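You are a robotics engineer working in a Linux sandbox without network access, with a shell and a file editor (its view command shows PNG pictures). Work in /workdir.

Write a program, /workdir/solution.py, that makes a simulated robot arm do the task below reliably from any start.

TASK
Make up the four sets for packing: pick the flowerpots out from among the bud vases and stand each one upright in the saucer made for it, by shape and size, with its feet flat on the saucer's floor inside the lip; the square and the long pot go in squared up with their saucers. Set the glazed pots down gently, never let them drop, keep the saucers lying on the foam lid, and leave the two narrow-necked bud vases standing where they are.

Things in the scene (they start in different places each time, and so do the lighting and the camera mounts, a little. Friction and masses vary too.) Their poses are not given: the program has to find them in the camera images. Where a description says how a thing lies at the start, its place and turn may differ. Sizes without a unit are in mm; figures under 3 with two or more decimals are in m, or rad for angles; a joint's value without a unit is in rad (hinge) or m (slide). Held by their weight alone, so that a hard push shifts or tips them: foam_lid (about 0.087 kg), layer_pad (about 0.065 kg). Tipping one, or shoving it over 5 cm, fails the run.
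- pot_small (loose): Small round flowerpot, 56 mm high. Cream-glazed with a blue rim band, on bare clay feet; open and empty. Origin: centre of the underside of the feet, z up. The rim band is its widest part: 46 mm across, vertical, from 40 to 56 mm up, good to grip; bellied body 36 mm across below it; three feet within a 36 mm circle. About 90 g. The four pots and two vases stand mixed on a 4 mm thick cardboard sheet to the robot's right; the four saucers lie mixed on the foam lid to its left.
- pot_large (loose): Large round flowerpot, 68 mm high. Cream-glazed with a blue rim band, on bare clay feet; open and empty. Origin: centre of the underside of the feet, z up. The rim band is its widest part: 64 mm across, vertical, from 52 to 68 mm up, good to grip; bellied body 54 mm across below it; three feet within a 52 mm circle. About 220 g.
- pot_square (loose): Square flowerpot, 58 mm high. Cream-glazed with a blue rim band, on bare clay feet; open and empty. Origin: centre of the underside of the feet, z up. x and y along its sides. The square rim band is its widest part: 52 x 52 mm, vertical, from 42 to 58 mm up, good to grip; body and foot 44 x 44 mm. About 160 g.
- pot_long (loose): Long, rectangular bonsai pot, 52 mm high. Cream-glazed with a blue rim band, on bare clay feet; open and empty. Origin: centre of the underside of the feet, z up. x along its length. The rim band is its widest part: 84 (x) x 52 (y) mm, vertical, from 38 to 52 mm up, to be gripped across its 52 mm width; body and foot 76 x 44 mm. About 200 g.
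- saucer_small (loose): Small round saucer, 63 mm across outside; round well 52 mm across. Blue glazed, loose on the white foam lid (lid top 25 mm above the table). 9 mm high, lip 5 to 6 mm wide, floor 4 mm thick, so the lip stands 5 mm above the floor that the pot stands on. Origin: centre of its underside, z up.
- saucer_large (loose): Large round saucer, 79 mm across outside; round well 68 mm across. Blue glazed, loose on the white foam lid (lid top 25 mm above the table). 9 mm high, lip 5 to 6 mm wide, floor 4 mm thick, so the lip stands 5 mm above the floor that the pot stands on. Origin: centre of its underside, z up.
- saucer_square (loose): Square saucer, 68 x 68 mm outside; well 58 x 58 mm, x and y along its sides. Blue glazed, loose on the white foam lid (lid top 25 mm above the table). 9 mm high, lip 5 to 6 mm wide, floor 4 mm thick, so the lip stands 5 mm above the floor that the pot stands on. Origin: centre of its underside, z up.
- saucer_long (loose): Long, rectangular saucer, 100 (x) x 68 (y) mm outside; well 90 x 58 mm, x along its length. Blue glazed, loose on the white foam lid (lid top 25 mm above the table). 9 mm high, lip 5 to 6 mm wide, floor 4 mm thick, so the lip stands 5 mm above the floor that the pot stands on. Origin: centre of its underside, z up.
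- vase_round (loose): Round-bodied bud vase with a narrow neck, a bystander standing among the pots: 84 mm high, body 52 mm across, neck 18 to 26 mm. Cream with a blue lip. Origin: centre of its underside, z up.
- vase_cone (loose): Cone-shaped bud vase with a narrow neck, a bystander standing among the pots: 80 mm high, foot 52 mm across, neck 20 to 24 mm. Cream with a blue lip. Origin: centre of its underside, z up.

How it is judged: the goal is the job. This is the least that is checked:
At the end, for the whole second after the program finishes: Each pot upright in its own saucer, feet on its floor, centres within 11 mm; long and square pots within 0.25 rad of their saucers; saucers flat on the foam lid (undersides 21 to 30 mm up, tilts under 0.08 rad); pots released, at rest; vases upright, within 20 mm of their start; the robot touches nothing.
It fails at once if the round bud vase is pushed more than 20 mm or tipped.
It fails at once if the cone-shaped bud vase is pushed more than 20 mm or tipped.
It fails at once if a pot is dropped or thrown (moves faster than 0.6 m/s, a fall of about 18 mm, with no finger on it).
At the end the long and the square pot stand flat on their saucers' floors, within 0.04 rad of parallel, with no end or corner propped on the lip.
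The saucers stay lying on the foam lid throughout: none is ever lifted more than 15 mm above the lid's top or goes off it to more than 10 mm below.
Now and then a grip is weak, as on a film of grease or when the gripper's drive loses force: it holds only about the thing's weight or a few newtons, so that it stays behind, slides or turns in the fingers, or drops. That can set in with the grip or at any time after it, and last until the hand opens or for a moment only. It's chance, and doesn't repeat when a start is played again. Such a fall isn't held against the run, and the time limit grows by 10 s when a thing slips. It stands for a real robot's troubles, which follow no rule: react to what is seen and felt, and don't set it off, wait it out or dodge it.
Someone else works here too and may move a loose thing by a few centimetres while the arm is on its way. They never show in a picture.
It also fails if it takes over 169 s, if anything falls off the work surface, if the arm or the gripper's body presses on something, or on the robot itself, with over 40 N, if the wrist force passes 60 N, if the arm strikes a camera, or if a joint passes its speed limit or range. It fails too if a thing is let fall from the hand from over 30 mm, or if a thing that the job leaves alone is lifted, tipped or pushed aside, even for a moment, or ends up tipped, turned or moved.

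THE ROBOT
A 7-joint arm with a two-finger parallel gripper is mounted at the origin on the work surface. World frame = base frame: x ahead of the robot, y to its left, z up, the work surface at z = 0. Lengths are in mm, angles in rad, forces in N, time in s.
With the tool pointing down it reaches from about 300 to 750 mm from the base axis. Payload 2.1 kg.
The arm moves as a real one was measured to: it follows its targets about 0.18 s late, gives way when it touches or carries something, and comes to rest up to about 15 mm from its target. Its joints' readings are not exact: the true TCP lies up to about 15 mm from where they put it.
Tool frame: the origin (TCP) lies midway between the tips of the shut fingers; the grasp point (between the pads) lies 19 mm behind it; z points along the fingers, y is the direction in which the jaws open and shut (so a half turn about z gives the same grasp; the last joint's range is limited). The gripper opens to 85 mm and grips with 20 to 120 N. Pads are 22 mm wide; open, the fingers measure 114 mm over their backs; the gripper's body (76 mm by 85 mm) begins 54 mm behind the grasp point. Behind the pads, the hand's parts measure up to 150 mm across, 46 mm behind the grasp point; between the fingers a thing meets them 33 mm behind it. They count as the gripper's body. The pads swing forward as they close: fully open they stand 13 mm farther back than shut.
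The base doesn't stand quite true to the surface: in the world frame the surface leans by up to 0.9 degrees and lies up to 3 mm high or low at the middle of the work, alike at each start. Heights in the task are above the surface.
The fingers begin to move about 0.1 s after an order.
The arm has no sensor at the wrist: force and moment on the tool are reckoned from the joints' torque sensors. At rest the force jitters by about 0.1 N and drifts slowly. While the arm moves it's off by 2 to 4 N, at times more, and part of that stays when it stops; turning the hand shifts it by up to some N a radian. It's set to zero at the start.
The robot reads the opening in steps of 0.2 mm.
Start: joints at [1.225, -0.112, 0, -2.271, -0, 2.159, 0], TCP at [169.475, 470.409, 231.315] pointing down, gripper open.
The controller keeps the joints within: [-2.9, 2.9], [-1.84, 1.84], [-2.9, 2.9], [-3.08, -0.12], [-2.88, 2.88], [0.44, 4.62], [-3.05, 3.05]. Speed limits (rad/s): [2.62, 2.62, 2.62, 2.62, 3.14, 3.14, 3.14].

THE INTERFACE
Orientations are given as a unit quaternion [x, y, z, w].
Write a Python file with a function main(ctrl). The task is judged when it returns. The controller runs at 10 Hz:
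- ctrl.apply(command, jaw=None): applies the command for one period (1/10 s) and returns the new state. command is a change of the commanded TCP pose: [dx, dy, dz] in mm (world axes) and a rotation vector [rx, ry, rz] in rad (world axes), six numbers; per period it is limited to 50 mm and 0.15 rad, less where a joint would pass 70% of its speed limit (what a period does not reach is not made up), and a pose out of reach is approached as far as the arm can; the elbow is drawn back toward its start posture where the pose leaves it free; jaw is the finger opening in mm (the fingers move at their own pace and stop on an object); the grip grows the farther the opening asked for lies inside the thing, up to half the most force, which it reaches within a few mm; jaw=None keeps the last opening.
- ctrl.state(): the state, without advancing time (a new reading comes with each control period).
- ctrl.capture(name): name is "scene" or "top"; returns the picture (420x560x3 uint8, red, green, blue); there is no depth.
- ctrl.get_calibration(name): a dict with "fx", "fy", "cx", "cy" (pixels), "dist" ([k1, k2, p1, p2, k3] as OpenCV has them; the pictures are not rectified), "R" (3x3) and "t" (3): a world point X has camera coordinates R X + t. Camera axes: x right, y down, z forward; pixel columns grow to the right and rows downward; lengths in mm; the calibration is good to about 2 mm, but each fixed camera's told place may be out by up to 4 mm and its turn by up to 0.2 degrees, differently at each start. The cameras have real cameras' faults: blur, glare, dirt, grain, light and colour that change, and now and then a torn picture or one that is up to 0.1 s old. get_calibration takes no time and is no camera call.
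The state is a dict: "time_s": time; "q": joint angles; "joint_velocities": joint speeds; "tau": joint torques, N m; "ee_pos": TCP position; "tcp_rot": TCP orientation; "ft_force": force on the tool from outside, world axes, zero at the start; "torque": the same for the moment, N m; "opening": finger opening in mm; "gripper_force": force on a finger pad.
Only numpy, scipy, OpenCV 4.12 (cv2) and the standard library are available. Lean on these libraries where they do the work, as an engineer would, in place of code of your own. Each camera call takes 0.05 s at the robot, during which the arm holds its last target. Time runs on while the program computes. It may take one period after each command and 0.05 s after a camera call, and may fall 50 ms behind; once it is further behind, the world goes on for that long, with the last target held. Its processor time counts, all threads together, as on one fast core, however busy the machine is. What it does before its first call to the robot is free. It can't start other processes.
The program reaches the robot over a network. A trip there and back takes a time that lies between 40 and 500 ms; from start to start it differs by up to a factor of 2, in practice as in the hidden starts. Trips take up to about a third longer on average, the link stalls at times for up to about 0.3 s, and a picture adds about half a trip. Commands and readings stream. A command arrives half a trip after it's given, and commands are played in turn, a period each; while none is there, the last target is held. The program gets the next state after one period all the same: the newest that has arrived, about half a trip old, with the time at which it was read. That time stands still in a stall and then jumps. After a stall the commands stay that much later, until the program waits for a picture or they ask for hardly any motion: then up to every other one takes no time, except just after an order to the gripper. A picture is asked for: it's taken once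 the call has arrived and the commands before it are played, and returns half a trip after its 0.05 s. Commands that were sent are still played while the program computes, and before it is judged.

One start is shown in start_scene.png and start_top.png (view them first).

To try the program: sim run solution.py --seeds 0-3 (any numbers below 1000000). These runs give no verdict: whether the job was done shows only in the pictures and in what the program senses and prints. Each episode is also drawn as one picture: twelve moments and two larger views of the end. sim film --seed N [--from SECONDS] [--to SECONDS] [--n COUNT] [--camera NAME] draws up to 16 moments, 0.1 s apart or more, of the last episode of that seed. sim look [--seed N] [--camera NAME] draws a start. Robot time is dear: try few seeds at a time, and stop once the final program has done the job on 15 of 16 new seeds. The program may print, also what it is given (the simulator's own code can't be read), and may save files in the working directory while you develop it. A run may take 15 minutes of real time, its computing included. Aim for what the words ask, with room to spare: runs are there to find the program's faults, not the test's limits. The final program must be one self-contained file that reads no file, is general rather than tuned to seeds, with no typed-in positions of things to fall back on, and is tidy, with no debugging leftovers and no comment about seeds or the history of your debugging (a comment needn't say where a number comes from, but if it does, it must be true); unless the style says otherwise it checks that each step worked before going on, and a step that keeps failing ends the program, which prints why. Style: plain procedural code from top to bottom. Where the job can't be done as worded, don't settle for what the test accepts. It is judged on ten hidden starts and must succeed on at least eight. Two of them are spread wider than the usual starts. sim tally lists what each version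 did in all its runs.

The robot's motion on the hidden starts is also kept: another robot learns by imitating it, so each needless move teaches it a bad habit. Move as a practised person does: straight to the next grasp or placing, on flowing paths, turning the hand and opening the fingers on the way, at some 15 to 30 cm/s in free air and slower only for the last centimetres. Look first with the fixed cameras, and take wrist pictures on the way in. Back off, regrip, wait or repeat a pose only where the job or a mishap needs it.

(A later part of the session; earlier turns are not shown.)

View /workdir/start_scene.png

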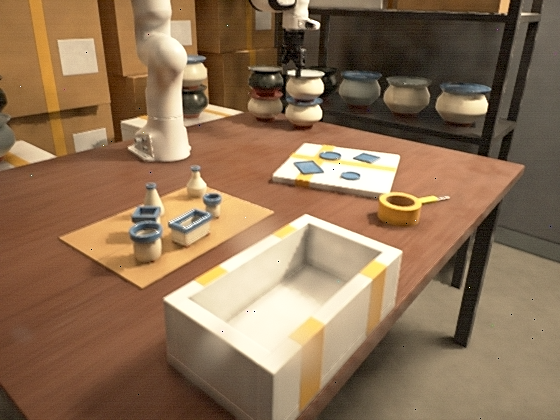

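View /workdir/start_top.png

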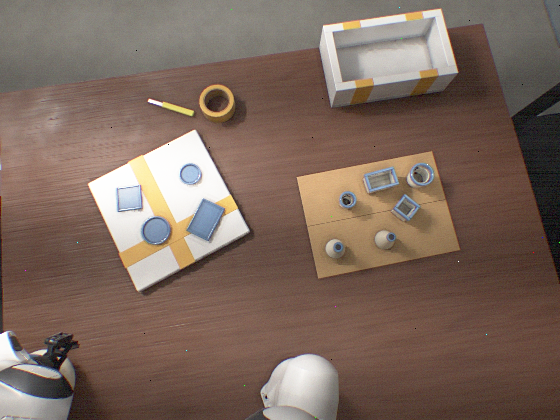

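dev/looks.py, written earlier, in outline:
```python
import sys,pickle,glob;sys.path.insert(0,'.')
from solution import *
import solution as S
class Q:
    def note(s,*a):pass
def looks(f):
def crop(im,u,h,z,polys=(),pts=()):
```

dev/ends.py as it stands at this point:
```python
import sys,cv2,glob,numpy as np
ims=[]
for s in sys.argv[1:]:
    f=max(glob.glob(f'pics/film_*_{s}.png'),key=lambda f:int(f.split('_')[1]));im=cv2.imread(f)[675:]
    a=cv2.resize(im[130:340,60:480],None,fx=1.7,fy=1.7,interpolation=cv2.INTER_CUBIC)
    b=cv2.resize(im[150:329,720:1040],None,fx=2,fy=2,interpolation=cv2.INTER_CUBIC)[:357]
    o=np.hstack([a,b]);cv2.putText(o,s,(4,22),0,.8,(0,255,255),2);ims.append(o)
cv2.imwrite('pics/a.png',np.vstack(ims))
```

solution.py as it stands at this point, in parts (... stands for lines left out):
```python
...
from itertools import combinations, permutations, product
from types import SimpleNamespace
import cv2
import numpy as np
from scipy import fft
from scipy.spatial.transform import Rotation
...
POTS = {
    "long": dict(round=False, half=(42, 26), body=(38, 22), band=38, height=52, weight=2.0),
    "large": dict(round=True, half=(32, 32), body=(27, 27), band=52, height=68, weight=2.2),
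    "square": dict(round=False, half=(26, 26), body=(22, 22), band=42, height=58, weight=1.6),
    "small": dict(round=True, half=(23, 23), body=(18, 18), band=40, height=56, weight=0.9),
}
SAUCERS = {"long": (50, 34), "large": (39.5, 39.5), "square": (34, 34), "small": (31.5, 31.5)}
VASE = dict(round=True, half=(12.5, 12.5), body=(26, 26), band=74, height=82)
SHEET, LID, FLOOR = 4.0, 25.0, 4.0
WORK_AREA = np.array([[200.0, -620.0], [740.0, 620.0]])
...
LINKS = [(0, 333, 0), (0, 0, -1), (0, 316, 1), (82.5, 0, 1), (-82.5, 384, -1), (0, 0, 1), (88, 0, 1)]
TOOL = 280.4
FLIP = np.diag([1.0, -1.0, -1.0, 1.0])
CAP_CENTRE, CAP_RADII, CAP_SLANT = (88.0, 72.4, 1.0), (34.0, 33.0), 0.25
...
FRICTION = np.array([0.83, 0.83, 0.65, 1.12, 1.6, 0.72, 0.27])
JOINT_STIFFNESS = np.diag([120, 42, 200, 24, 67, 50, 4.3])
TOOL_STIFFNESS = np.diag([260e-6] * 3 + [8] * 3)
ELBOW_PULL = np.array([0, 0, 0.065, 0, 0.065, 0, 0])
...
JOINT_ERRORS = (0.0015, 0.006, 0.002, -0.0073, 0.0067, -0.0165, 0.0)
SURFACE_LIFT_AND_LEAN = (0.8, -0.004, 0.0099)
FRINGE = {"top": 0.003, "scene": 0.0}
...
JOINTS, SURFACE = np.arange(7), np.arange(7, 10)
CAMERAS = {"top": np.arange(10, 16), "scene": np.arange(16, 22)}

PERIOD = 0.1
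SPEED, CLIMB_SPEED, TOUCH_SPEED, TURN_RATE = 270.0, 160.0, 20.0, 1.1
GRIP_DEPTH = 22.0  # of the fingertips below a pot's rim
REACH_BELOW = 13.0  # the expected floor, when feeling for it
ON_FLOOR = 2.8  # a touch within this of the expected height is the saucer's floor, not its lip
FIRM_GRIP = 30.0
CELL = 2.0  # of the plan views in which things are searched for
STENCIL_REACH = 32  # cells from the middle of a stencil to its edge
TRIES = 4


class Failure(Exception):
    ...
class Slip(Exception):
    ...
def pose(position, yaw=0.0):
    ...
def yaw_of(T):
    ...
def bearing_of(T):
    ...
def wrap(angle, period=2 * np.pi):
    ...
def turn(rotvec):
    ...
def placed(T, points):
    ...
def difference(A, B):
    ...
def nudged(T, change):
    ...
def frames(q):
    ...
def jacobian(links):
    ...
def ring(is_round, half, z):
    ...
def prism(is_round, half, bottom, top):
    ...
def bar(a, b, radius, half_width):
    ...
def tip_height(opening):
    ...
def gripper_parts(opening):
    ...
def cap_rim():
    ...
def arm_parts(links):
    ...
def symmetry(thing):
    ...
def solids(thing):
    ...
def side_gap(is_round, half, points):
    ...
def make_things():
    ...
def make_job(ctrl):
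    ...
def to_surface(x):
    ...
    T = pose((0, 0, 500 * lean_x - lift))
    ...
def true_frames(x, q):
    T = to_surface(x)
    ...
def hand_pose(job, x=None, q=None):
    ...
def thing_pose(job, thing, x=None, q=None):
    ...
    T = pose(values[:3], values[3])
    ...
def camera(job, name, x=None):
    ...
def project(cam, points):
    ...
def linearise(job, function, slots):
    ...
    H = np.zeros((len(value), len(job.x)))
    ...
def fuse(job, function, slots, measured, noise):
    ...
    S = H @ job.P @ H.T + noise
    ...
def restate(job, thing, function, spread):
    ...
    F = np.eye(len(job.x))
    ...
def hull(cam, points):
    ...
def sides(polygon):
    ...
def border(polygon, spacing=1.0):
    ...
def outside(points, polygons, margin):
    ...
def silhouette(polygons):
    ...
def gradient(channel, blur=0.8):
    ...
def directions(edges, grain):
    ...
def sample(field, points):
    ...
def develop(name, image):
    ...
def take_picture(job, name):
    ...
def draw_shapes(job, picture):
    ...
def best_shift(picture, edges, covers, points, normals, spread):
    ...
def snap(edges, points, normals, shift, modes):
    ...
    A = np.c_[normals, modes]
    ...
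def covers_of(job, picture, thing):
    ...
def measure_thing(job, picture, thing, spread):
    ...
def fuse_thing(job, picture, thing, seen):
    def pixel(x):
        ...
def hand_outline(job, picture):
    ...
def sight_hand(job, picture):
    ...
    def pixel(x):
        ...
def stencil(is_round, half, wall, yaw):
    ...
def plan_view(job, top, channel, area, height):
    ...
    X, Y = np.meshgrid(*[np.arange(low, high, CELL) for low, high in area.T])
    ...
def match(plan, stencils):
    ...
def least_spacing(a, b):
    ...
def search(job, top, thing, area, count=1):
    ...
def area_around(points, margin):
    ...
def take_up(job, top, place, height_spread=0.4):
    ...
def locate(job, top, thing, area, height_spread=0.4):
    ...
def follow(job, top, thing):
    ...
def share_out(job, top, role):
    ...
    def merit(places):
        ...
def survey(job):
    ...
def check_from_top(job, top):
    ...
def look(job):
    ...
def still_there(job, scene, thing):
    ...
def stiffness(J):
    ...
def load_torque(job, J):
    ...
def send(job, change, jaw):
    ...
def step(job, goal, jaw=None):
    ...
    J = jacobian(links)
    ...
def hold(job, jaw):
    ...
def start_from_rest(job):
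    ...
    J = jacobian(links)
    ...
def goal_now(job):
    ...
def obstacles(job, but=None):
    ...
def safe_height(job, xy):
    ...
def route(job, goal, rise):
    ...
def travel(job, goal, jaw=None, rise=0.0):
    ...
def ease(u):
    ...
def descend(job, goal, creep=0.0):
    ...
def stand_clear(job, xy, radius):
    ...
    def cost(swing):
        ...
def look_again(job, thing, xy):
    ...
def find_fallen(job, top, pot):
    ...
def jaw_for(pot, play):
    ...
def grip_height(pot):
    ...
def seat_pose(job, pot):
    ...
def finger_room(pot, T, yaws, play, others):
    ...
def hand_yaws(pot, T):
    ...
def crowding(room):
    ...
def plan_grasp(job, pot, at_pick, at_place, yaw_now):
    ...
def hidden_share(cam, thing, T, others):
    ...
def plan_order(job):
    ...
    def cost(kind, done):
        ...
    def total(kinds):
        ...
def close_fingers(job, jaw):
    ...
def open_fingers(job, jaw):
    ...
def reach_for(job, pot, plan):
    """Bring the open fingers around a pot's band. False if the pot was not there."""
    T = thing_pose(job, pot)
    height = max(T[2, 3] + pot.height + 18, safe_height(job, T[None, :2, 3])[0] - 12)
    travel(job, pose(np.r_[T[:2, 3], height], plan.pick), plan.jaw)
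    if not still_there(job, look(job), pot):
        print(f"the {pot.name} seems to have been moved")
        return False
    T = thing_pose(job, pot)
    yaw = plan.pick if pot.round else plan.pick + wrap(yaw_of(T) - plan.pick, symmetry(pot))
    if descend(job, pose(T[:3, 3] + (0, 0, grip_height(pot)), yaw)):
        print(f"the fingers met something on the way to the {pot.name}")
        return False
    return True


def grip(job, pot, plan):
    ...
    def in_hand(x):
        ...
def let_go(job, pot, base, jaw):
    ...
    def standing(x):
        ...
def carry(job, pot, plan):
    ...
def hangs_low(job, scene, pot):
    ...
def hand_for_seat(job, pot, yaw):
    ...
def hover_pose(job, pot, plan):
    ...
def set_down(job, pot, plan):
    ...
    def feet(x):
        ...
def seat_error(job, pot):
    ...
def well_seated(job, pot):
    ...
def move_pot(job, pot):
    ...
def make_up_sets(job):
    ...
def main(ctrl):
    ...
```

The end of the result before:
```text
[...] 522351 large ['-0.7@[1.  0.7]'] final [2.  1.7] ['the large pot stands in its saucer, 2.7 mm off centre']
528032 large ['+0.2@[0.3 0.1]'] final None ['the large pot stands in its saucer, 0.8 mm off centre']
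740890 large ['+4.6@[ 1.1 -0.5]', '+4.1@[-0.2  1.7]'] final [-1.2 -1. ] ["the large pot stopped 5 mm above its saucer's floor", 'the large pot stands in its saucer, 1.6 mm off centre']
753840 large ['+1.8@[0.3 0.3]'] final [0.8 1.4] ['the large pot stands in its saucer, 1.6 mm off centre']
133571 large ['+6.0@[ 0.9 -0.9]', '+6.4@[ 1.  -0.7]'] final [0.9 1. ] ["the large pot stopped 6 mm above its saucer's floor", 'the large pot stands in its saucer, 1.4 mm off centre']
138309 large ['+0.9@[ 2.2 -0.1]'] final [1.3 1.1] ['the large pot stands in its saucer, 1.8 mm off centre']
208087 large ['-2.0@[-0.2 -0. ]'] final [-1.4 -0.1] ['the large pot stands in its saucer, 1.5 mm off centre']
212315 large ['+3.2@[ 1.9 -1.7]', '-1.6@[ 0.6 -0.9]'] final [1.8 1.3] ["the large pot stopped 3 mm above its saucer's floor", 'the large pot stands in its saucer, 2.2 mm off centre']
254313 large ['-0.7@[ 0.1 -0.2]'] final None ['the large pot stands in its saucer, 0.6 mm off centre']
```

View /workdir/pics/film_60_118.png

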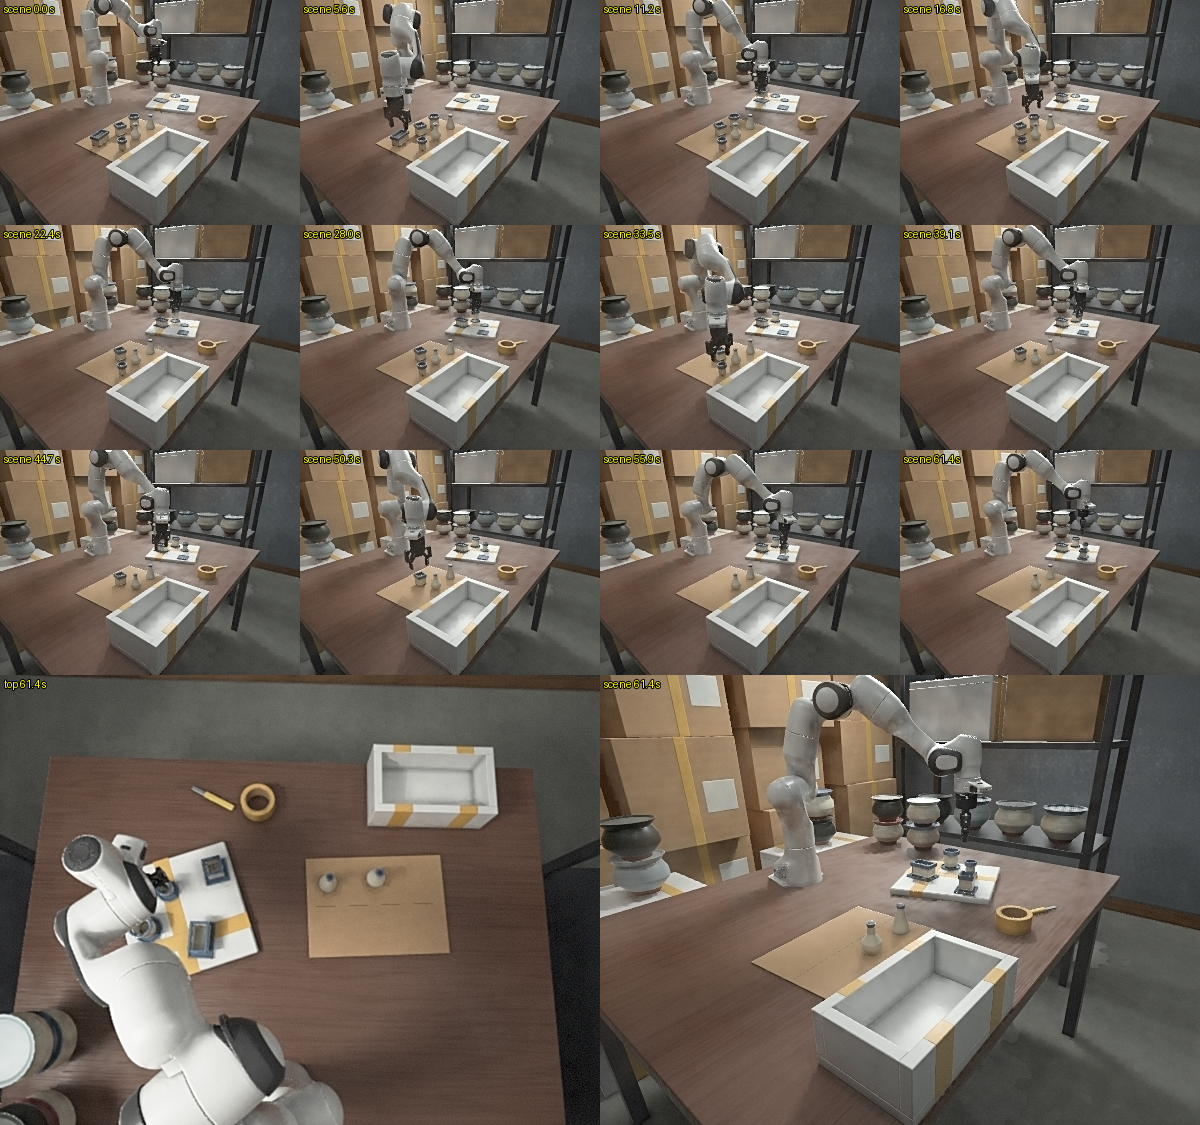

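```bash
cd /workdir && OMP_NUM_THREADS=1 python - <<'E'
import sys;sys.path.insert(0,'dev')
from looks import *
ims=[]
for tag in ('740890','133571'):
    f=glob.glob(f'data/run_*{tag}.pkl')[0];LL=looks(f);row=[]
    held=[k for k,(job,p) in enumerate(LL) if job.holding and job.holding.kind=='large' and 'scene' in p]
    after=[k for k,(job,p) in enumerate(LL) if job.pots['large'].seated and 'scene' in p and 'top' in p and not job.holding]
    print(tag,held,after,[ (k,LL[k][0].x[LL[k][0].pots['large'].slots].round(1)) for k in held])
    for k,n in [(held[-2],'scene'),(held[-1],'scene'),(after[0],'scene'),(after[0],'top')]:
        job,p=LL[k];sa=job.saucers['large'];po=job.pots['large'];pic=p[n];draw_shapes(job,pic)
        u=project(camera(job,n),thing_pose(job,sa)[:3,3]+(0,0,45 if n=='scene' else 30))
        ims.append(crop(pic.image,u,26,8));row.append(crop(pic.image,u,26,8,pic.shapes[sa.name]+pic.shapes[po.name]))
    ims+=row
    L=pickle.load(open(f,'rb'));t=0;on=False
    for i,e in enumerate(L):
        if e[0]=='note' and e[1]=='job': job=SimpleNamespace(**e[2])
        if e[0]=='note' and e[1]=='touch' and job.holding and job.holding.kind=='large':
            for a in [a for a in L[i-5:i+9] if a[0]=='apply']:
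                s=a[-1];print('   %.2f'%s['time_s'],s['ee_pos'].round(1),'op%.1f g%.0f'%(s['opening'],s['gripper_force']),s['ft_force'].round(1),s['torque'].round(2))
            print()
sheet(ims,4)
E
```

View /workdir/pics/b.png

```text
740890 [3, 5, 7] [8, 10, 12, 14] [(3, array([  1. ,   0. , -36.9,  -0. ])), (5, array([  0.7,   0. , -37.4,   0. ])), (7, array([  0.6,   0. , -37.5,   0. ]))]
   22.02 [399.8 389.4  86.3] op62.6 g66 [-1.1  0.5 -2.1] [-0.04  0.1  -0.15]
   22.11 [399.9 389.5  86. ] op62.6 g66 [-0.7  0.4 -1.9] [-0.05  0.09 -0.11]
   22.21 [400.1 389.7  84.7] op62.6 g66 [-0.6  1.1 -1.5] [-0.05  0.13 -0.17]
   22.31 [400.4 390.2  83.8] op62.6 g66 [-0.9  0.9  0.4] [-0.03  0.27 -0.13]
   22.41 [400.4 391.1  83.4] op62.6 g66 [-0.9  0.9  1.2] [-0.14  0.14 -0.16]
   22.52 [400.5 391.5  83.1] op62.6 g66 [-0.9  1.2 -1.1] [ 0.1   0.13 -0.18]
   22.59 [400.8 391.9  82.8] op62.6 g66 [-1.7  0.4  3. ] [-0.1   0.29 -0.19]
   22.72 [401.3 392.4  82.7] op62.6 g66 [-1.7  0.2  3.9] [-0.1   0.28 -0.19]
   22.82 [401.5 392.5  82.6] op62.6 g66 [-1.7  0.1  4.2] [-0.09  0.28 -0.2 ]
   22.92 [401.4 392.6  82.7] op62.6 g66 [-1.  -0.1  3.1] [-0.17  0.08 -0.23]
   23.02 [401.6 392.9  82.9] op62.6 g66 [-0.8  0.5  0.1] [-0.07  0.   -0.23]
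   23.12 [401.1 393.3  83.2] op62.6 g66 [-0.1  0.9 -2.6] [ 0.01 -0.03 -0.18]

   28.51 [398.3 393.   85.5] op62.6 g66 [-0.9  0.7 -1.7] [-0.03  0.09 -0.14]
   28.60 [398.1 392.9  84.5] op62.6 g66 [-0.6  0.9 -1.9] [-0.03  0.09 -0.16]
   28.71 [398.  392.8  82.8] op62.6 g66 [-1.5 -0.2  3.6] [-0.15  0.34 -0.12]
   28.80 [398.6 393.3  82.9] op62.6 g66 [-1.2  0.5  1.1] [-0.04  0.18 -0.16]
   28.90 [398.9 393.5  82.8] op62.6 g66 [-1.1  0.6  2. ] [-0.05  0.22 -0.15]
   29.01 [399.2 393.6  82.7] op62.6 g66 [-1.   0.5  3.1] [-0.06  0.28 -0.13]
   29.11 [399.5 393.8  82.6] op62.6 g66 [-1.4  0.2  4.2] [-0.09  0.33 -0.13]
   29.12 [399.5 393.8  82.6] op62.6 g66 [-1.5  0.1  4.3] [-0.09  0.34 -0.12]
   29.27 [400.  394.1  82.5] op62.6 g66 [-1.6  0.2  4.7] [ 0.02  0.38 -0.13]
   29.41 [400.  394.1  82.6] op65.0 g2 [-1.   0.7 -1.7] [-0.03  0.16 -0.17]
   29.50 [400.  394.1  82.4] op77.5 g0 [-0.2  1.3 -0.3] [ 0.04 -0.   -0.18]
   29.57 [399.9 394.1  82.4] op81.9 g0 [-0.1  1.6 -0.2] [ 0.06 -0.02 -0.17]

133571 [1, 3] [4, 6, 8] [(1, array([ -0.7,   0. , -39.1,  -0. ])), (3, array([ -0.1,   0. , -37.9,   0. ]))]
   12.73 [436.3 395.1  89.7] op61.3 g67 [ 0.7  0.6 -1.9] [-0.1  -0.    0.14]
   12.81 [436.2 394.9  86.4] op61.3 g67 [ 0.4  0.4 -1.8] [-0.15  0.01  0.08]
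   12.94 [436.5 394.6  82.9] op61.3 g67 [ 0.1 -0.3 -2.4] [-0.07 -0.01  0.05]
   13.05 [436.8 394.7  82. ] op61.3 g68 [ 0.  -0.6 -0. ] [-0.15  0.12  0.08]
   13.14 [437.2 395.   82. ] op61.3 g68 [ 0.1 -0.8  0.8] [-0.18  0.13  0.08]
   13.24 [437.5 395.2  81.9] op61.3 g68 [-0.3 -0.9  1.4] [-0.23  0.21  0.05]
   13.34 [437.7 395.4  81.9] op61.3 g68 [-0.4 -1.1  2.2] [-0.3   0.28  0.03]
   13.42 [437.8 395.6  81.8] op61.3 g68 [-0.6 -1.4  3.5] [-0.4   0.37  0.05]
   13.54 [437.8 395.7  81.6] op61.3 g68 [-0.3 -1.2  5.6] [-0.37  0.38  0.08]
   13.64 [437.9 395.7  81.7] op61.3 g68 [-0.7 -1.4  4.4] [-0.45  0.46  0.08]
   13.74 [437.9 395.9  82. ] op61.3 g68 [-0.1 -1.1 -0.1] [-0.15  0.11  0.04]
   13.82 [437.8 396.3  82.5] op61.3 g67 [ 0.6 -0.7 -2.9] [ 0.04 -0.09  0.08]

   18.31 [435.9 396.2  84.6] op61.3 g67 [-0.5  0.8 -3.4] [ 0.14 -0.02 -0.11]
   18.38 [435.9 396.3  83.3] op61.3 g67 [-0.3  1.4 -3.1] [ 0.17 -0.03 -0.1 ]
   18.50 [436.2 396.5  82.7] op61.3 g68 [-0.3  0.6 -1.1] [ 0.12  0.09 -0.05]
   18.61 [436.4 396.7  82.6] op61.3 g68 [-0.3  0.5 -0.8] [ 0.13  0.13 -0.05]
   18.71 [436.4 396.7  82.5] op61.3 g68 [-0.8  0.2  1. ] [ 0.07  0.3  -0.04]
   18.79 [436.5 396.8  82.4] op61.3 g68 [-0.7  0.2  1.6] [ 0.02  0.3  -0.04]
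   18.90 [436.6 397.   82.3] op61.3 g68 [-0.5 -0.1  3.2] [-0.12  0.4  -0.01]
   18.98 [436.6 397.   82.3] op61.3 g68 [-0.7 -0.1  3.3] [-0.1   0.4  -0.02]
   19.10 [436.6 397.   82.3] op65.9 g0 [ 0.5  0.7 -1.6] [ 0.11 -0.16 -0.05]
   19.20 [436.7 396.9  82.2] op79.5 g0 [-0.2  0.8 -1.2] [ 0.18 -0.02 -0.06]
   19.29 [436.7 396.9  82.2] op81.9 g0 [-0.1  0.9 -0.8] [ 0.19 -0.04 -0.06]
   19.39 [436.7 396.9  82.2] op81.9 g0 [-0.1  1.2 -0.6] [ 0.21 -0.05 -0.08]
```

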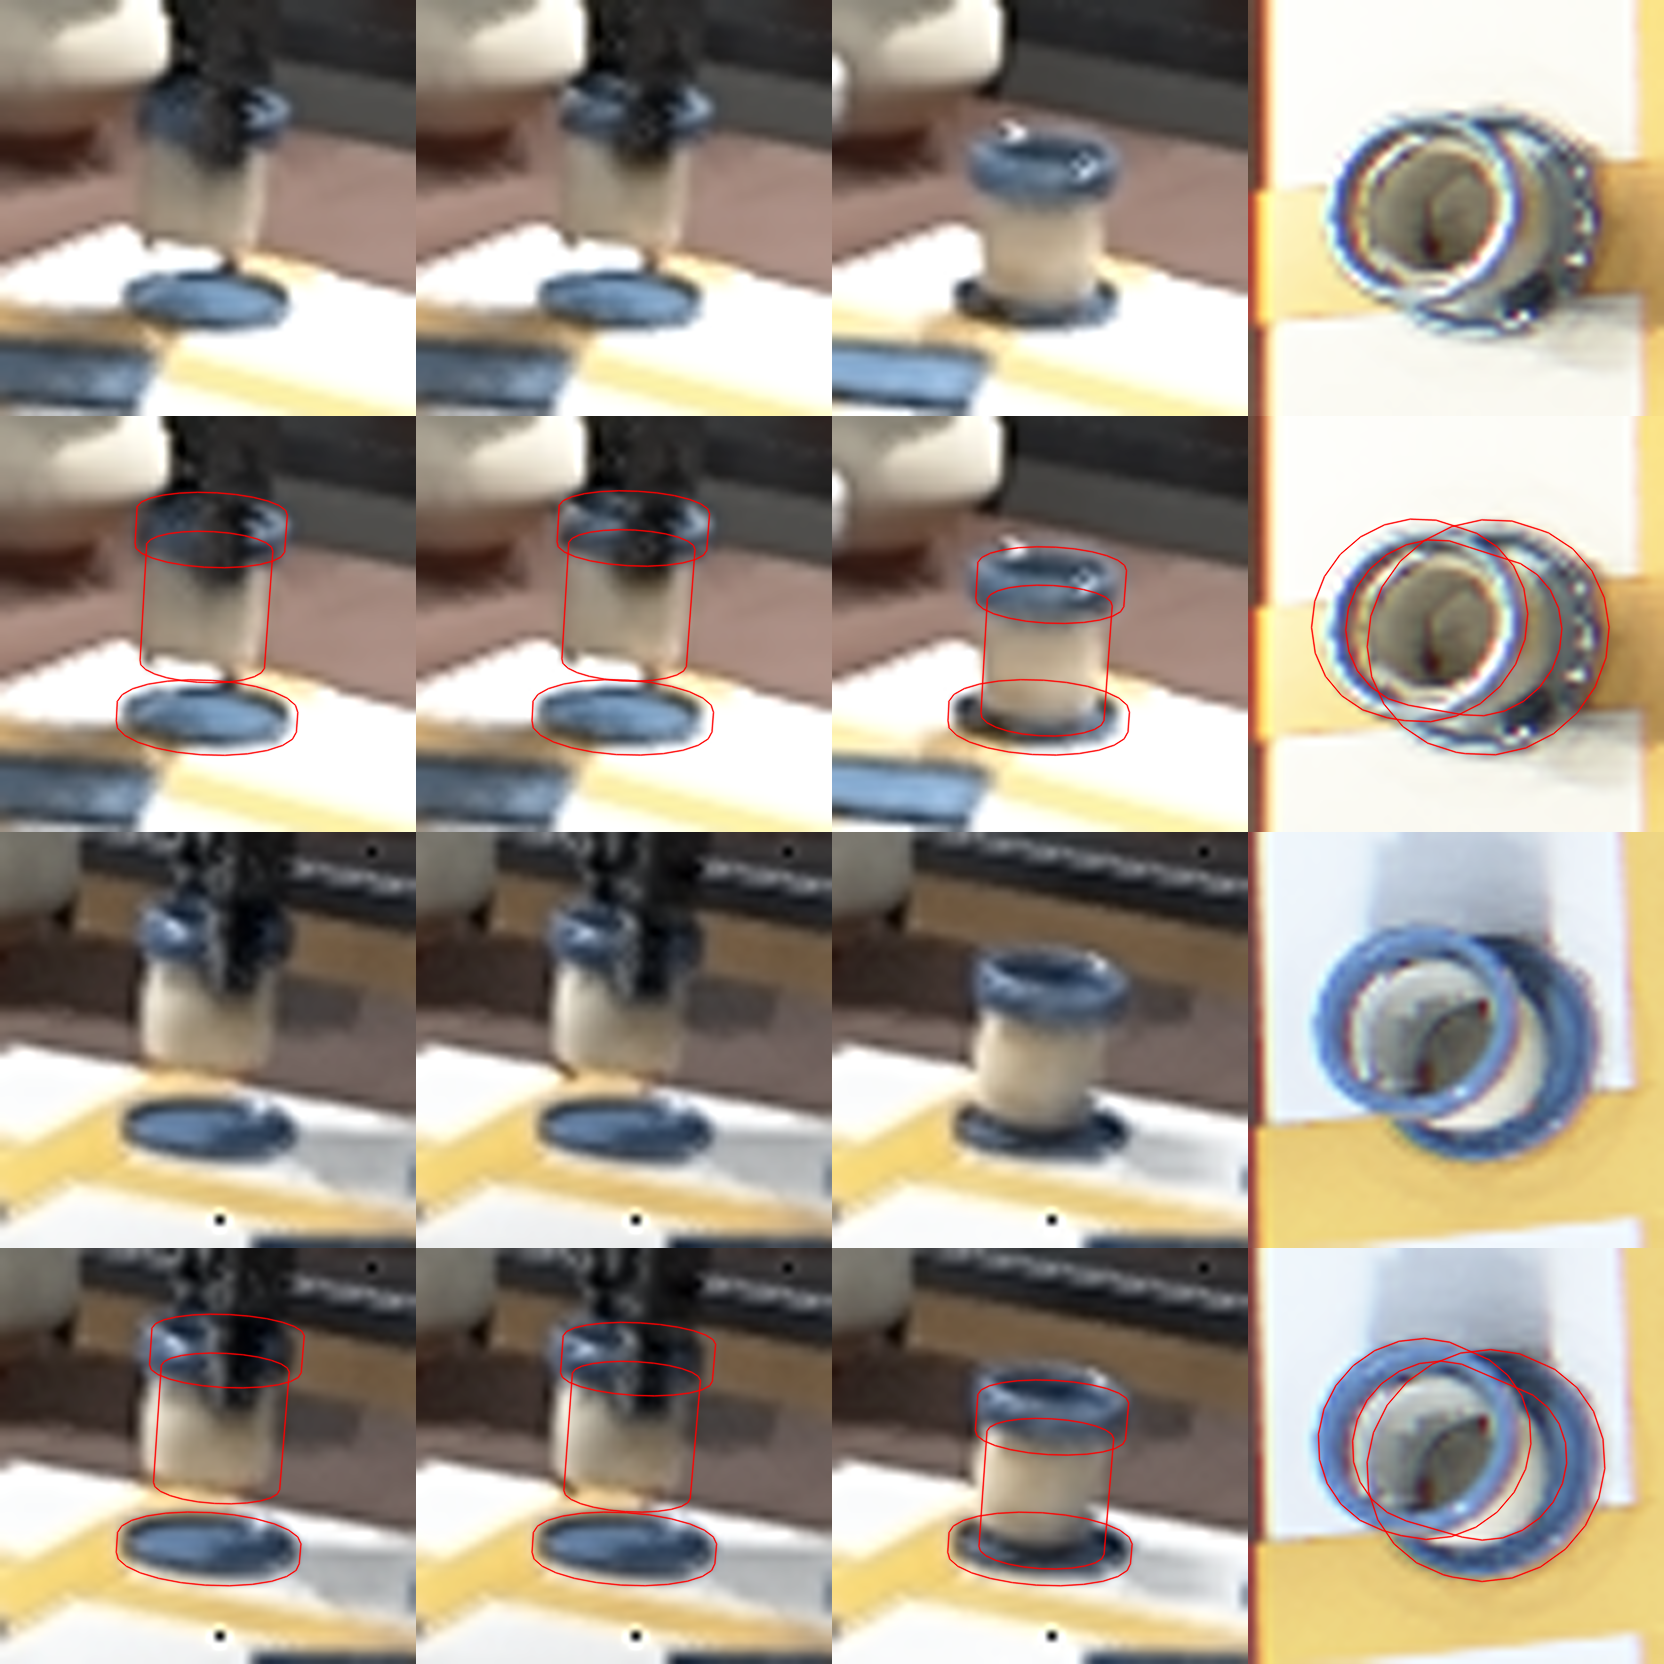

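```bash
cd /workdir && cat > dev/lever.py <<'E'
import sys;sys.path.insert(0,'dev')
from looks import *
fs=sorted(glob.glob('data/run_*'));rows=[]
for f in fs[-29:]:
    L=pickle.load(open(f,'rb'));job=None
    for i,e in enumerate(L):
        if e[0]=='note' and e[1]=='job': job=SimpleNamespace(**e[2])
        if e[0]=='note' and e[1]=='touch' and job is not None and getattr(job,'holding',None):
            A=[a[-1] for a in L[:i] if a[0]=='apply'][-12:];B=[a[-1] for a in L[i:] if a[0]=='apply'][:2]
            W=np.array([np.r_[s['ft_force'],s['torque']] for s in A+B]);base=np.median(W[:10],0)
            d=W[11]-base;d2=W[11:].mean(0)-base
            rows.append((job.holding.kind,f[-10:-4],-e[4][2],d,d2))
for kind in ('large','small','square','long'):
    for k,t,z,d,d2 in rows:
        if k==kind and (k=='large' or z>2.7): print('%-6s %s %+5.1f'%(k,t,z),'F',d2[:3].round(1),'M',d2[3:].round(2),'lever',(1000*np.array([-d2[4],d2[3]])/d2[2]).round(0))
    lv=np.array([1000*np.array([-d2[4],d2[3]])/d2[2] for k,t,z,d,d2 in rows if k==kind and z<2.7]);print(kind,'floor lever',lv.mean(0).round(),lv.std(0).round(),len(lv))
E
OMP_NUM_THREADS=1 python dev/lever.py; sim tally | tail -5
```

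```bash
cd /workdir && grep -n "def descend" -A38 solution.py; grep -n "def hangs_low" -A62 solution.py
```

```text
version 7, dev/run.py: 14 runs, on seeds 8-21; peak wrist force 13 N, highest fall 1 mm, largest shift of a thing to be left alone 0 mm
version 8, dev/run.py: 6 runs, on seeds 22-27; peak wrist force 15 N, highest fall 46 mm, largest shift of a thing to be left alone 11 mm
version 9, solution.py: 4 runs, on seeds 100-103; peak wrist force 13 N, highest fall 0 mm, largest shift of a thing to be left alone 0 mm
version 10, dev/run.py: 3 runs, on seeds 103,241,247; peak wrist force 10 N, highest fall 0 mm, largest shift of a thing to be left alone 0 mm
version 11, solution.py as it stands: 12 runs, on seeds 110-121; peak wrist force 14 N, highest fall 0 mm, largest shift of a thing to be left alone 0 mm
Traceback (most recent call last):
  File "/workdir/dev/lever.py", line 12, in <module>
    rows.append((job.holding.kind,f[-10:-4],-e[4][2],d,d2))
                                             ~~~~^^^
IndexError: invalid index to scalar variable.
```

```text
831:def descend(job, goal, creep=0.0):
832-    """Line up with goal on the way down to it. Returns whether something stopped the hand.
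833-
834-    With creep, the hand feels for contact from that far above goal to REACH_BELOW under it.
835-    """
836-    start_from_rest(job)
837-    offset = difference(hand_pose(job), goal)
838-    drop, offset[2] = offset[2], 0
839-    aside = max(np.hypot(*offset[:2]), 150 * np.abs(offset[3:]).max())
840-    lining, delay, falling = 3 + aside / 3, max(aside - 4, 0) / 3, 4 + drop / 10
841-    trim, forces, heights, z, patience = np.zeros(6), [], [], drop, 12
842-    for i in range(1, 80):
843-        miss = difference(goal, hand_pose(job)) * (1, 1, 0, 1, 1, 1)
844-        if i > lining + 4:
845-            trim += 0.15 * miss
846-        if not creep or z > creep + 0.5:
847-            z = drop + (creep - drop) * ease((i - delay) / falling)
848-        elif z > creep - 2.5 and np.hypot(*miss[:2]) > 2.5 and patience:
849-            patience -= 1
850-        else:
851-            z = max(z - TOUCH_SPEED * PERIOD, -REACH_BELOW)
852-        step(job, nudged(goal, offset * (1 - ease(i / lining)) + trim + (0, 0, z, 0, 0, 0)))
853-        forces.append(job.state["ft_force"][2])
854-        heights.append(hand_pose(job)[2, 3] - goal[2, 3])
855-        if i < 5:
856-            continue
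857-        pressure = forces[-1] - np.median(forces[-12:-2])
858-        stalled = heights[-2] - heights[-1] < 0.8 and heights[-1] > z + 4
859-        if pressure > 7 or (creep and pressure > 3 and stalled):
860-            return True
861-        if creep and z <= -REACH_BELOW and i > delay + falling + 12 and heights[-5] - heights[-1] < 0.5:
862-            return True
863-        if not creep and i >= delay + falling + 1 and heights[-1] < 12:
864-            return False
865-    return True
866-
867-
868-def stand_clear(job, xy, radius):
869-    """Swing the arm just far enough aside for the top camera to see all within radius of xy."""
1094:def hangs_low(job, scene, pot):
1095-    """Whether the held pot may have slid down in the fingers."""
1096-    seen = measure_thing(job, scene, pot, (0.6, 0.9))
1097-    return job.weakened or bool(seen and seen.score > 0.75 and seen.shift[1] > 1.1)
1098-
1099-
1100-def hand_for_seat(job, pot, yaw):
1101-    """The hand's pose, near a yaw, that stands the held pot in the middle of its saucer, squared up."""
1102-    seat, inside = seat_pose(job, pot), job.x[pot.slots]
1103-    if not pot.round:
1104-        yaw += wrap(yaw_of(seat) - inside[3] - yaw, symmetry(pot))
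1105-    return pose(seat[:3, 3], yaw) @ pose(-inside[:3])
1106-
1107-
1108-def hover_pose(job, pot, plan):
1109-    return hand_for_seat(job, pot, plan.place) @ pose((0, 0, 30))
1110-
1111-
1112-def set_down(job, pot, plan):
1113-    """From above its saucer, lower the held pot until its feet are felt on the floor, and let go."""
1114-    def feet(x):
1115-        return thing_pose(job, pot, x)[2:3, 3]
1116-
1117-    saucer, slots = job.saucers[pot.kind], np.r_[JOINTS, SURFACE, pot.slots]
1118-    stopped_at = np.full(2, np.inf)
1119-    for _ in range(TRIES):
1120-        scene = look(job)
1121-        if still_there(job, scene, saucer):
1122-            H = linearise(job, feet, slots)[1]
1123-            low = hangs_low(job, scene, pot) or H @ job.P @ H.T > 3.0 ** 2
1124-            descend(job, hand_for_seat(job, pot, plan.place), creep=18 if low else 9)
1125-            proud, here = feet(job.x)[0] - LID - FLOOR, hand_pose(job)[:2, 3]
1126-            # A stop at the lip's height is taken for the lip, unless the pot is known to hang low
1127-            # or it stops there again after a second look at the saucer.
1128-            if not ON_FLOOR < proud < 8.5 or low or job.weakened or np.linalg.norm(here - stopped_at) < 4:
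1129-                pot.felt_floor = abs(proud) < ON_FLOOR
1130-                if pot.felt_floor and not (low or job.weakened):
1131-                    fuse(job, feet, slots, LID + FLOOR, np.eye(1) * 0.7 ** 2)
1132-                let_go(job, pot, LID + FLOOR, jaw_for(pot, 18))
1133-                pot.seated = True
1134-                return
1135-            print(f"the {pot.name} stopped {proud:.0f} mm above its saucer's floor")
1136-            stopped_at = here
1137-        else:
1138-            print(f"the {saucer.name} seems to have been moved")
1139-        look_again(job, saucer, job.x[saucer.slots[:2]])
1140-        travel(job, hover_pose(job, pot, plan))
1141-    raise Failure(f"cannot seat the {pot.name}")
1142-
1143-
1144-def seat_error(job, pot):
1145-    """How far a pot stands from the middle of its saucer, and how far it is turned from square."""
1146-    offset = np.linalg.inv(seat_pose(job, pot)) @ thing_pose(job, pot)
1147-    return np.hypot(*offset[:2, 3]), 0.0 if pot.round else abs(wrap(yaw_of(offset), symmetry(pot)))
1148-
1149-
1150-def well_seated(job, pot):
1151-    """The wells leave 7 mm of play. Less is allowed unless the floor was felt at its proper height."""
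1152-    off_centre, askew = seat_error(job, pot)
1153-    return pot.seated and off_centre < (6.5 if pot.felt_floor else 4.0) and askew < 0.04
1154-
1155-
1156-def move_pot(job, pot):
```

```bash
cd /workdir && sed -i 's/fs\[-29:\]/fs[-23:]/' dev/lever.py && OMP_NUM_THREADS=1 python dev/lever.py
```

```text
large  384657  -1.6 F [-1.  -1.3  4.1] M [-0.15  0.18  0.06] lever [-43. -36.]
large  385483  -1.2 F [-1.7 -0.   5.5] M [0.12 0.52 0.02] lever [-95.  21.]
large  416749  +0.3 F [-1.5 -2.   7.1] M [-0.36  0.45  0.02] lever [-63. -50.]
large  419174  -0.8 F [-1.2 -0.7  5. ] M [-0.37  0.23 -0.02] lever [-47. -74.]
large  502743  +0.2 F [-1.1 -0.3  4.4] M [-0.05  0.3  -0.01] lever [-68. -10.]
large  521990  -0.0 F [-0.9  0.1  5.1] M [-0.24  0.29 -0.07] lever [-57. -47.]
large  846604  -1.9 F [-0.9 -0.6  4.1] M [-0.16  0.18 -0.01] lever [-45. -41.]
large  848014  -1.6 F [-1.1 -0.6  5.4] M [ 0.13  0.5  -0.04] lever [-92.  24.]
large  862010  -1.7 F [-1.7 -0.3  5.5] M [-0.07  0.48 -0.05] lever [-87. -12.]
large  962729  -2.1 F [-0.7 -0.9  5.5] M [-0.37  0.35 -0.09] lever [-64. -67.]
large  966582  -0.5 F [-2.2  0.   5.1] M [-0.08  0.45  0.01] lever [-89. -16.]
large  969305  -2.1 F [-1.7 -1.8  7.3] M [-0.43  0.3   0.07] lever [-41. -58.]
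large  975143  -2.3 F [-2.  -0.1  8.4] M [-0.16  0.55 -0.07] lever [-66. -19.]
large  141124  -4.9 F [-1.6 -1.2  4.9] M [-0.58  0.29  0.03] lever [ -59. -119.]
large  522351  -0.7 F [-1.6 -1.8  5.7] M [-0.31  0.29  0.13] lever [-51. -55.]
large  528032  +0.2 F [-1.1 -0.8  5.1] M [-0.24  0.21 -0.02] lever [-41. -48.]
large  740890  +4.6 F [-0.   0.5  3.2] M [-0.01  0.1  -0.04] lever [-31.  -2.]
large  740890  +4.1 F [-0.5  0.   4.8] M [ 0.01  0.15 -0.02] lever [-31.   2.]
large  753840  +1.8 F [-0.4 -0.8  4.3] M [-0.02  0.32 -0.02] lever [-74.  -5.]
large  133571  +6.0 F [-0.8 -1.1  4.1] M [-0.4   0.33 -0.05] lever [-79. -97.]
large  133571  +6.4 F [-0.4 -0.8  5. ] M [-0.19  0.36  0.04] lever [-73. -38.]
large  138309  +0.9 F [-1.3 -1.   8. ] M [-0.34  0.31 -0.03] lever [-39. -42.]
large  208087  -2.0 F [-1.5  0.1  7.1] M [ 0.    0.27 -0.  ] lever [-39.   0.]
large  212315  +3.2 F [-0.1 -1.4  3.5] M [-0.28  0.12  0.24] lever [-35. -79.]
large  212315  -1.6 F [-0.7 -1.3  4.9] M [-0.34  0.18  0.13] lever [-37. -70.]
large  254313  -0.7 F [-0.7  0.2  3.9] M [-0.12  0.26 -0.01] lever [-66. -31.]
large floor lever [-60. -36.] [18. 33.] 21
small  138309  +3.0 F [-0.8 -0.3  1.9] M [-0.06  0.15  0.  ] lever [-78. -34.]
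small floor lever [-65. -42.] [28. 19.] 20
square 212315  +7.0 F [-1.2 -1.3  4.4] M [-0.23  0.1   0.11] lever [-22. -53.]
square floor lever [-68. -43.] [18. 22.] 21
long   419174  +5.7 F [-1.8 -0.8  5.8] M [-0.25  0.26  0.03] lever [-44. -44.]
long   419174  +5.5 F [-1.4 -0.6  4.1] M [-0.16  0.27  0.01] lever [-65. -38.]
long   740890  +4.7 F [-1.8 -0.7  5.8] M [-0.17  0.2  -0.02] lever [-35. -29.]
long   212315  +6.0 F [-1.7 -1.3  6.1] M [-0.7   0.68  0.01] lever [-111. -114.]
long floor lever [-58. -49.] [24. 28.] 19
```

```bash
cd /workdir && cat >> dev/lever.py <<'E'
for kind in ('large','small','square','long'):
    z=np.array([z for k,t,z,d,d2 in rows if k==kind and -4<z<2.7]);print(kind,'%.2f %.2f'%(z.mean(),z.std()),np.sort(z).round(1))
E
OMP_NUM_THREADS=1 python dev/lever.py | tail -4; cat dev/inject_prior.py; OMP_NUM_THREADS=1 python - <<'E'
import sys;sys.path.insert(0,'dev')
from looks import *
fs=sorted(glob.glob('data/run_*'));R={'pick':[],'place':[]}
for f in fs[-23:-9]+fs[-3:]:
    L=pickle.load(open(f,'rb'))
    for e in L:
        if e[0]=='note' and e[1]=='job': job=SimpleNamespace(**e[2]);cur={}
        if e[0]=='note' and e[1]=='hand' and 'job' in dir():
            cur[e[2]]=e[3]
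            if len(cur)==2: R['place' if job.holding else 'pick'].append(np.r_[cur['top'],cur['scene']]);cur={}
for k,v in R.items(): print(k,len(v),np.mean(v,0),np.std(v,0))
E
```

```text
large -0.87 1.10 [-2.3 -2.1 -2.1 -2.  -1.9 -1.7 -1.6 -1.6 -1.6 -1.2 -0.8 -0.7 -0.7 -0.5 -0.   0.2  0.2  0.3  0.9  1.8]
small -0.34 0.63 [-1.5 -1.3 -1.2 -1.  -0.7 -0.7 -0.6 -0.5 -0.5 -0.5 -0.2 -0.2 -0.1 -0.  -0.  -0.   0.3  0.5  0.7  0.8]
square 0.86 0.70 [-0.1  0.2  0.2  0.2  0.3  0.4  0.5  0.5  0.5  0.6  0.6  0.6  0.7  0.9  1.1  1.3  1.3  1.6  1.6  2.4  2.6]
long 0.43 0.81 [-1.2 -0.8 -0.4 -0.4 -0.  -0.   0.1  0.1  0.1  0.3  0.5  0.7  0.9  0.9  1.2  1.4  1.5  1.6  1.8]
rng=np.random.default_rng()
ns['JOINT_ERRORS']=(rng.choice([-.012,.012]),-.002,0,.002,-.004,.004,0);ns['SURFACE_LIFT_AND_LEAN']=(0,0,.005)
done=set();st={}
def arm(job,pot,pl):
    if pot.kind in('small','long') and pot.name not in done: done.add(pot.name);st['n']=2 if pot.kind=='long' else 4
wrap('carry',arm)
def post(v,job,*a):
    if 'n' in st:
        st['n']-=1
        if not st['n']: job.weakened=True;del st['n']
wrap('send',None,post)
pick 72 [ 0.247  0.263  0.155 -0.111] [0.66  0.58  0.363 0.685]
place 72 [-0.232  0.186 -0.006  0.097] [0.626 0.475 0.266 0.576]
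```

```bash
cd /workdir && cp solution.py dev/solution_v3.py && python - <<'E'
s=open('solution.py').read()
def rep(old,new):
    global s
    assert s.count(old)==1,old
    s=s.replace(old,new)
rep('''ON_FLOOR = 2.8  # a touch within this of the expected height is the saucer's floor, not its lip
''','''ON_FLOOR, ON_LIP = 2.6, 8.5  # how far above its floor a pot may seem to be when it stops on either
TOUCH_BIAS = 0.6  # round pots are felt this much lower than expected, the others this much higher
''')
rep('''def stand_clear(job, xy, radius):''','''def back_up(job):
    """Raise the hand straight off whatever has stopped it."""
    start_from_rest(job)
    start = hand_pose(job)
    for i in range(1, 7):
        step(job, nudged(start, np.array([0, 0, 10 * ease(i / 4), 0, 0, 0])))


def stand_clear(job, xy, radius):''')
rep('''        print(f"the fingers met something on the way to the {pot.name}")
''','''        print(f"the fingers met something on the way to the {pot.name}")
        back_up(job)
''')
a=s.index('def set_down(');b=s.index('def seat_error(')
s=s[:a]+'''def above_floor(job, pot, x):
    """How far the held pot's feet are above where its saucer's floor should be felt."""
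    return thing_pose(job, pot, x)[2:3, 3] - LID - FLOOR + (TOUCH_BIAS if pot.round else -TOUCH_BIAS)


def touch_down(job, pot, plan, creep=9):
    """Lower the held pot into its saucer. Returns how far above the floor it was stopped."""
    descend(job, hand_for_seat(job, pot, plan.place), creep)
    return above_floor(job, pot, job.x)[0]


def feel_for_well(job, pot, plan, proud):
    """Try a little to each side with a pot that keeps stopping high. Returns the height of the last stop.

    If it goes no lower anywhere, it hangs low in the fingers and was on the floor in the first place.
    """
    middle = job.x[pot.slots[:2]]
    for aside in ((4, 0), (0, 4), (-4, 0), (0, -4), (0, 0)):
        back_up(job)
        job.x[pot.slots[:2]] = middle + aside
        height = touch_down(job, pot, plan)
        if height < proud - 3:
            break
    return height


def set_down(job, pot, plan):
    """From above its saucer, lower the held pot until its feet are felt on the floor, and let go."""
    def feet(x):
        return above_floor(job, pot, x)

    saucer, slots = job.saucers[pot.kind], np.r_[JOINTS, SURFACE, pot.slots]
    stopped_at = np.full(2, np.inf)
    for _ in range(TRIES):
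        scene = look(job)
        if still_there(job, scene, saucer):
            H = linearise(job, feet, slots)[1]
            low = hangs_low(job, scene, pot) or H @ job.P @ H.T > 3.0 ** 2
            proud = touch_down(job, pot, plan, 18 if low else 9)
            height_known, here = not (low or job.weakened), hand_pose(job)[:2, 3]
            on_lip = height_known and ON_FLOOR < proud < ON_LIP
            if on_lip:
                print(f"the {pot.name} stopped {proud:.0f} mm above its saucer's floor")
            if on_lip and np.linalg.norm(here - stopped_at) < 8:  # a second look at the saucer has not helped
                proud, on_lip = feel_for_well(job, pot, plan, proud), False
            if not on_lip:
                pot.felt_floor = abs(proud) < ON_FLOOR
                if pot.felt_floor and height_known:
                    fuse(job, feet, slots, 0.0, np.eye(1) * 0.7 ** 2)
                let_go(job, pot, LID + FLOOR, jaw_for(pot, 18))
                pot.seated = True
                return
            stopped_at = here
            back_up(job)
        else:
            print(f"the {saucer.name} seems to have been moved")
        look_again(job, saucer, job.x[saucer.slots[:2]])
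        travel(job, hover_pose(job, pot, plan))
    raise Failure(f"cannot seat the {pot.name}")


'''+s[b:]
open('solution.py','w').write(s)
E
python -m pyflakes solution.py; awk 'length>120{print FNR": "length}' solution.py
cat > dev/inject_lip.py <<'E'
# test only: falsify where the pot sits in the hand, so that it comes down near or on the lip
rng=np.random.default_rng()
done=set();size=dict(large=6.5,small=9.5,square=9.,long=9.)
def off(job,pot,plan):
    if pot.kind not in done:
        done.add(pot.kind);a=rng.uniform(0,6.28) if pot.round else rng.integers(4)*np.pi/2
        d=size[pot.kind]*np.array([np.cos(a),np.sin(a)]);job.x[pot.slots[:2]]+=d
        print('inject',pot.kind,d.round(1))
wrap('carry',off)
ns['hangs_low']=lambda job,scene,pot: job.weakened
wrap('touch_down',None,lambda v,job,pot,*a:print('  touch',pot.kind,'%.1f'%v,job.x[pot.slots[:2]].round(1),'t=%.1f'%job.state['time_s']))
E
cp dev/inject_lip.py dev/inject.py; sim run dev/run.py --seeds 30; rm dev/inject.py; python dev/ends.py 30
```

View /workdir/pics/a.png

```text
seed 30: ran (101.03 s, 0.76 s of it while the program computed)
  peaks (forces smoothed over 0.04 s; joint_speed as a share of its limit): {'wrist_N': 11.13, 'joint_speed': 0.26}
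  printed:
    inject long [0. 9.]
      touch long 4.1 [1.4 9. ] t=11.1
    [11.1] the long pot stopped 4 mm above its saucer's floor
      touch long 4.1 [1.6 9. ] t=16.7
    [16.7] the long pot stopped 4 mm above its saucer's floor
      touch long 3.9 [5.6 9. ] t=18.7
      touch long 3.9 [ 1.6 13. ] t=19.9
      touch long 4.1 [-2.4  9. ] t=21.7
      touch long 0.2 [1.6 5. ] t=23.8
    [27.9] the long pot is 5 mm from where it was
    inject small [9.5 0.4]
      touch small 4.5 [9.4 0.4] t=35.0
    [35.0] the small pot stopped 4 mm above its saucer's floor
      touch small 4.6 [9.3 0.4] t=41.2
    [41.2] the small pot stopped 5 mm above its saucer's floor
      touch small 4.6 [13.3  0.4] t=43.1
      touch small 4.6 [9.3 4.4] t=45.1
      touch small 4.5 [5.3 0.4] t=47.1
      touch small 4.4 [ 9.3 -3.6] t=48.6
      touch small 4.5 [9.3 0.4] t=50.1
    [54.9] the small pot is 5 mm from where it was
    inject large [-6.   2.5]
      touch large 4.1 [-6.2  2.5] t=61.5
    [61.5] the large pot stopped 4 mm above its saucer's floor
      touch large 4.1 [-6.2  2.5] t=68.2
    [68.2] the large pot stopped 4 mm above its saucer's floor
      touch large 3.8 [-2.2  2.5] t=70.5
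      touch large 4.2 [-6.2  6.5] t=72.0
      touch large 4.1 [-10.2   2.5] t=73.6
      touch large 4.0 [-6.2 -1.5] t=75.0
      touch large 4.0 [-6.2  2.5] t=76.3
    inject square [-0. -9.]
      touch square 3.7 [ 0.6 -9. ] t=86.0
    [86.0] the square pot stopped 4 mm above its saucer's floor
      touch square 3.7 [ 0.5 -9. ] t=93.3
    [93.3] the square pot stopped 4 mm above its saucer's floor
      touch square 3.4 [ 4.5 -9. ] t=95.1
      touch square -0.2 [ 0.5 -5. ] t=97.1
    [99.6] the square pot is 5 mm from where it was
    [99.6] the long pot stands in its saucer, 5.8 mm off centre and 0.006 rad from square
    [99.6] the large pot stands in its saucer, 0.5 mm off centre
    [99.6] the square pot stands in its saucer, 5.5 mm off centre and 0.017 rad from square
    [99.6] the small pot stands in its saucer, 1.1 mm off centre
    /workdir/data/run_1799234790803.pkl
seed 30 drawn, picture: /workdir/pics/film_61_30.png
1 run
```

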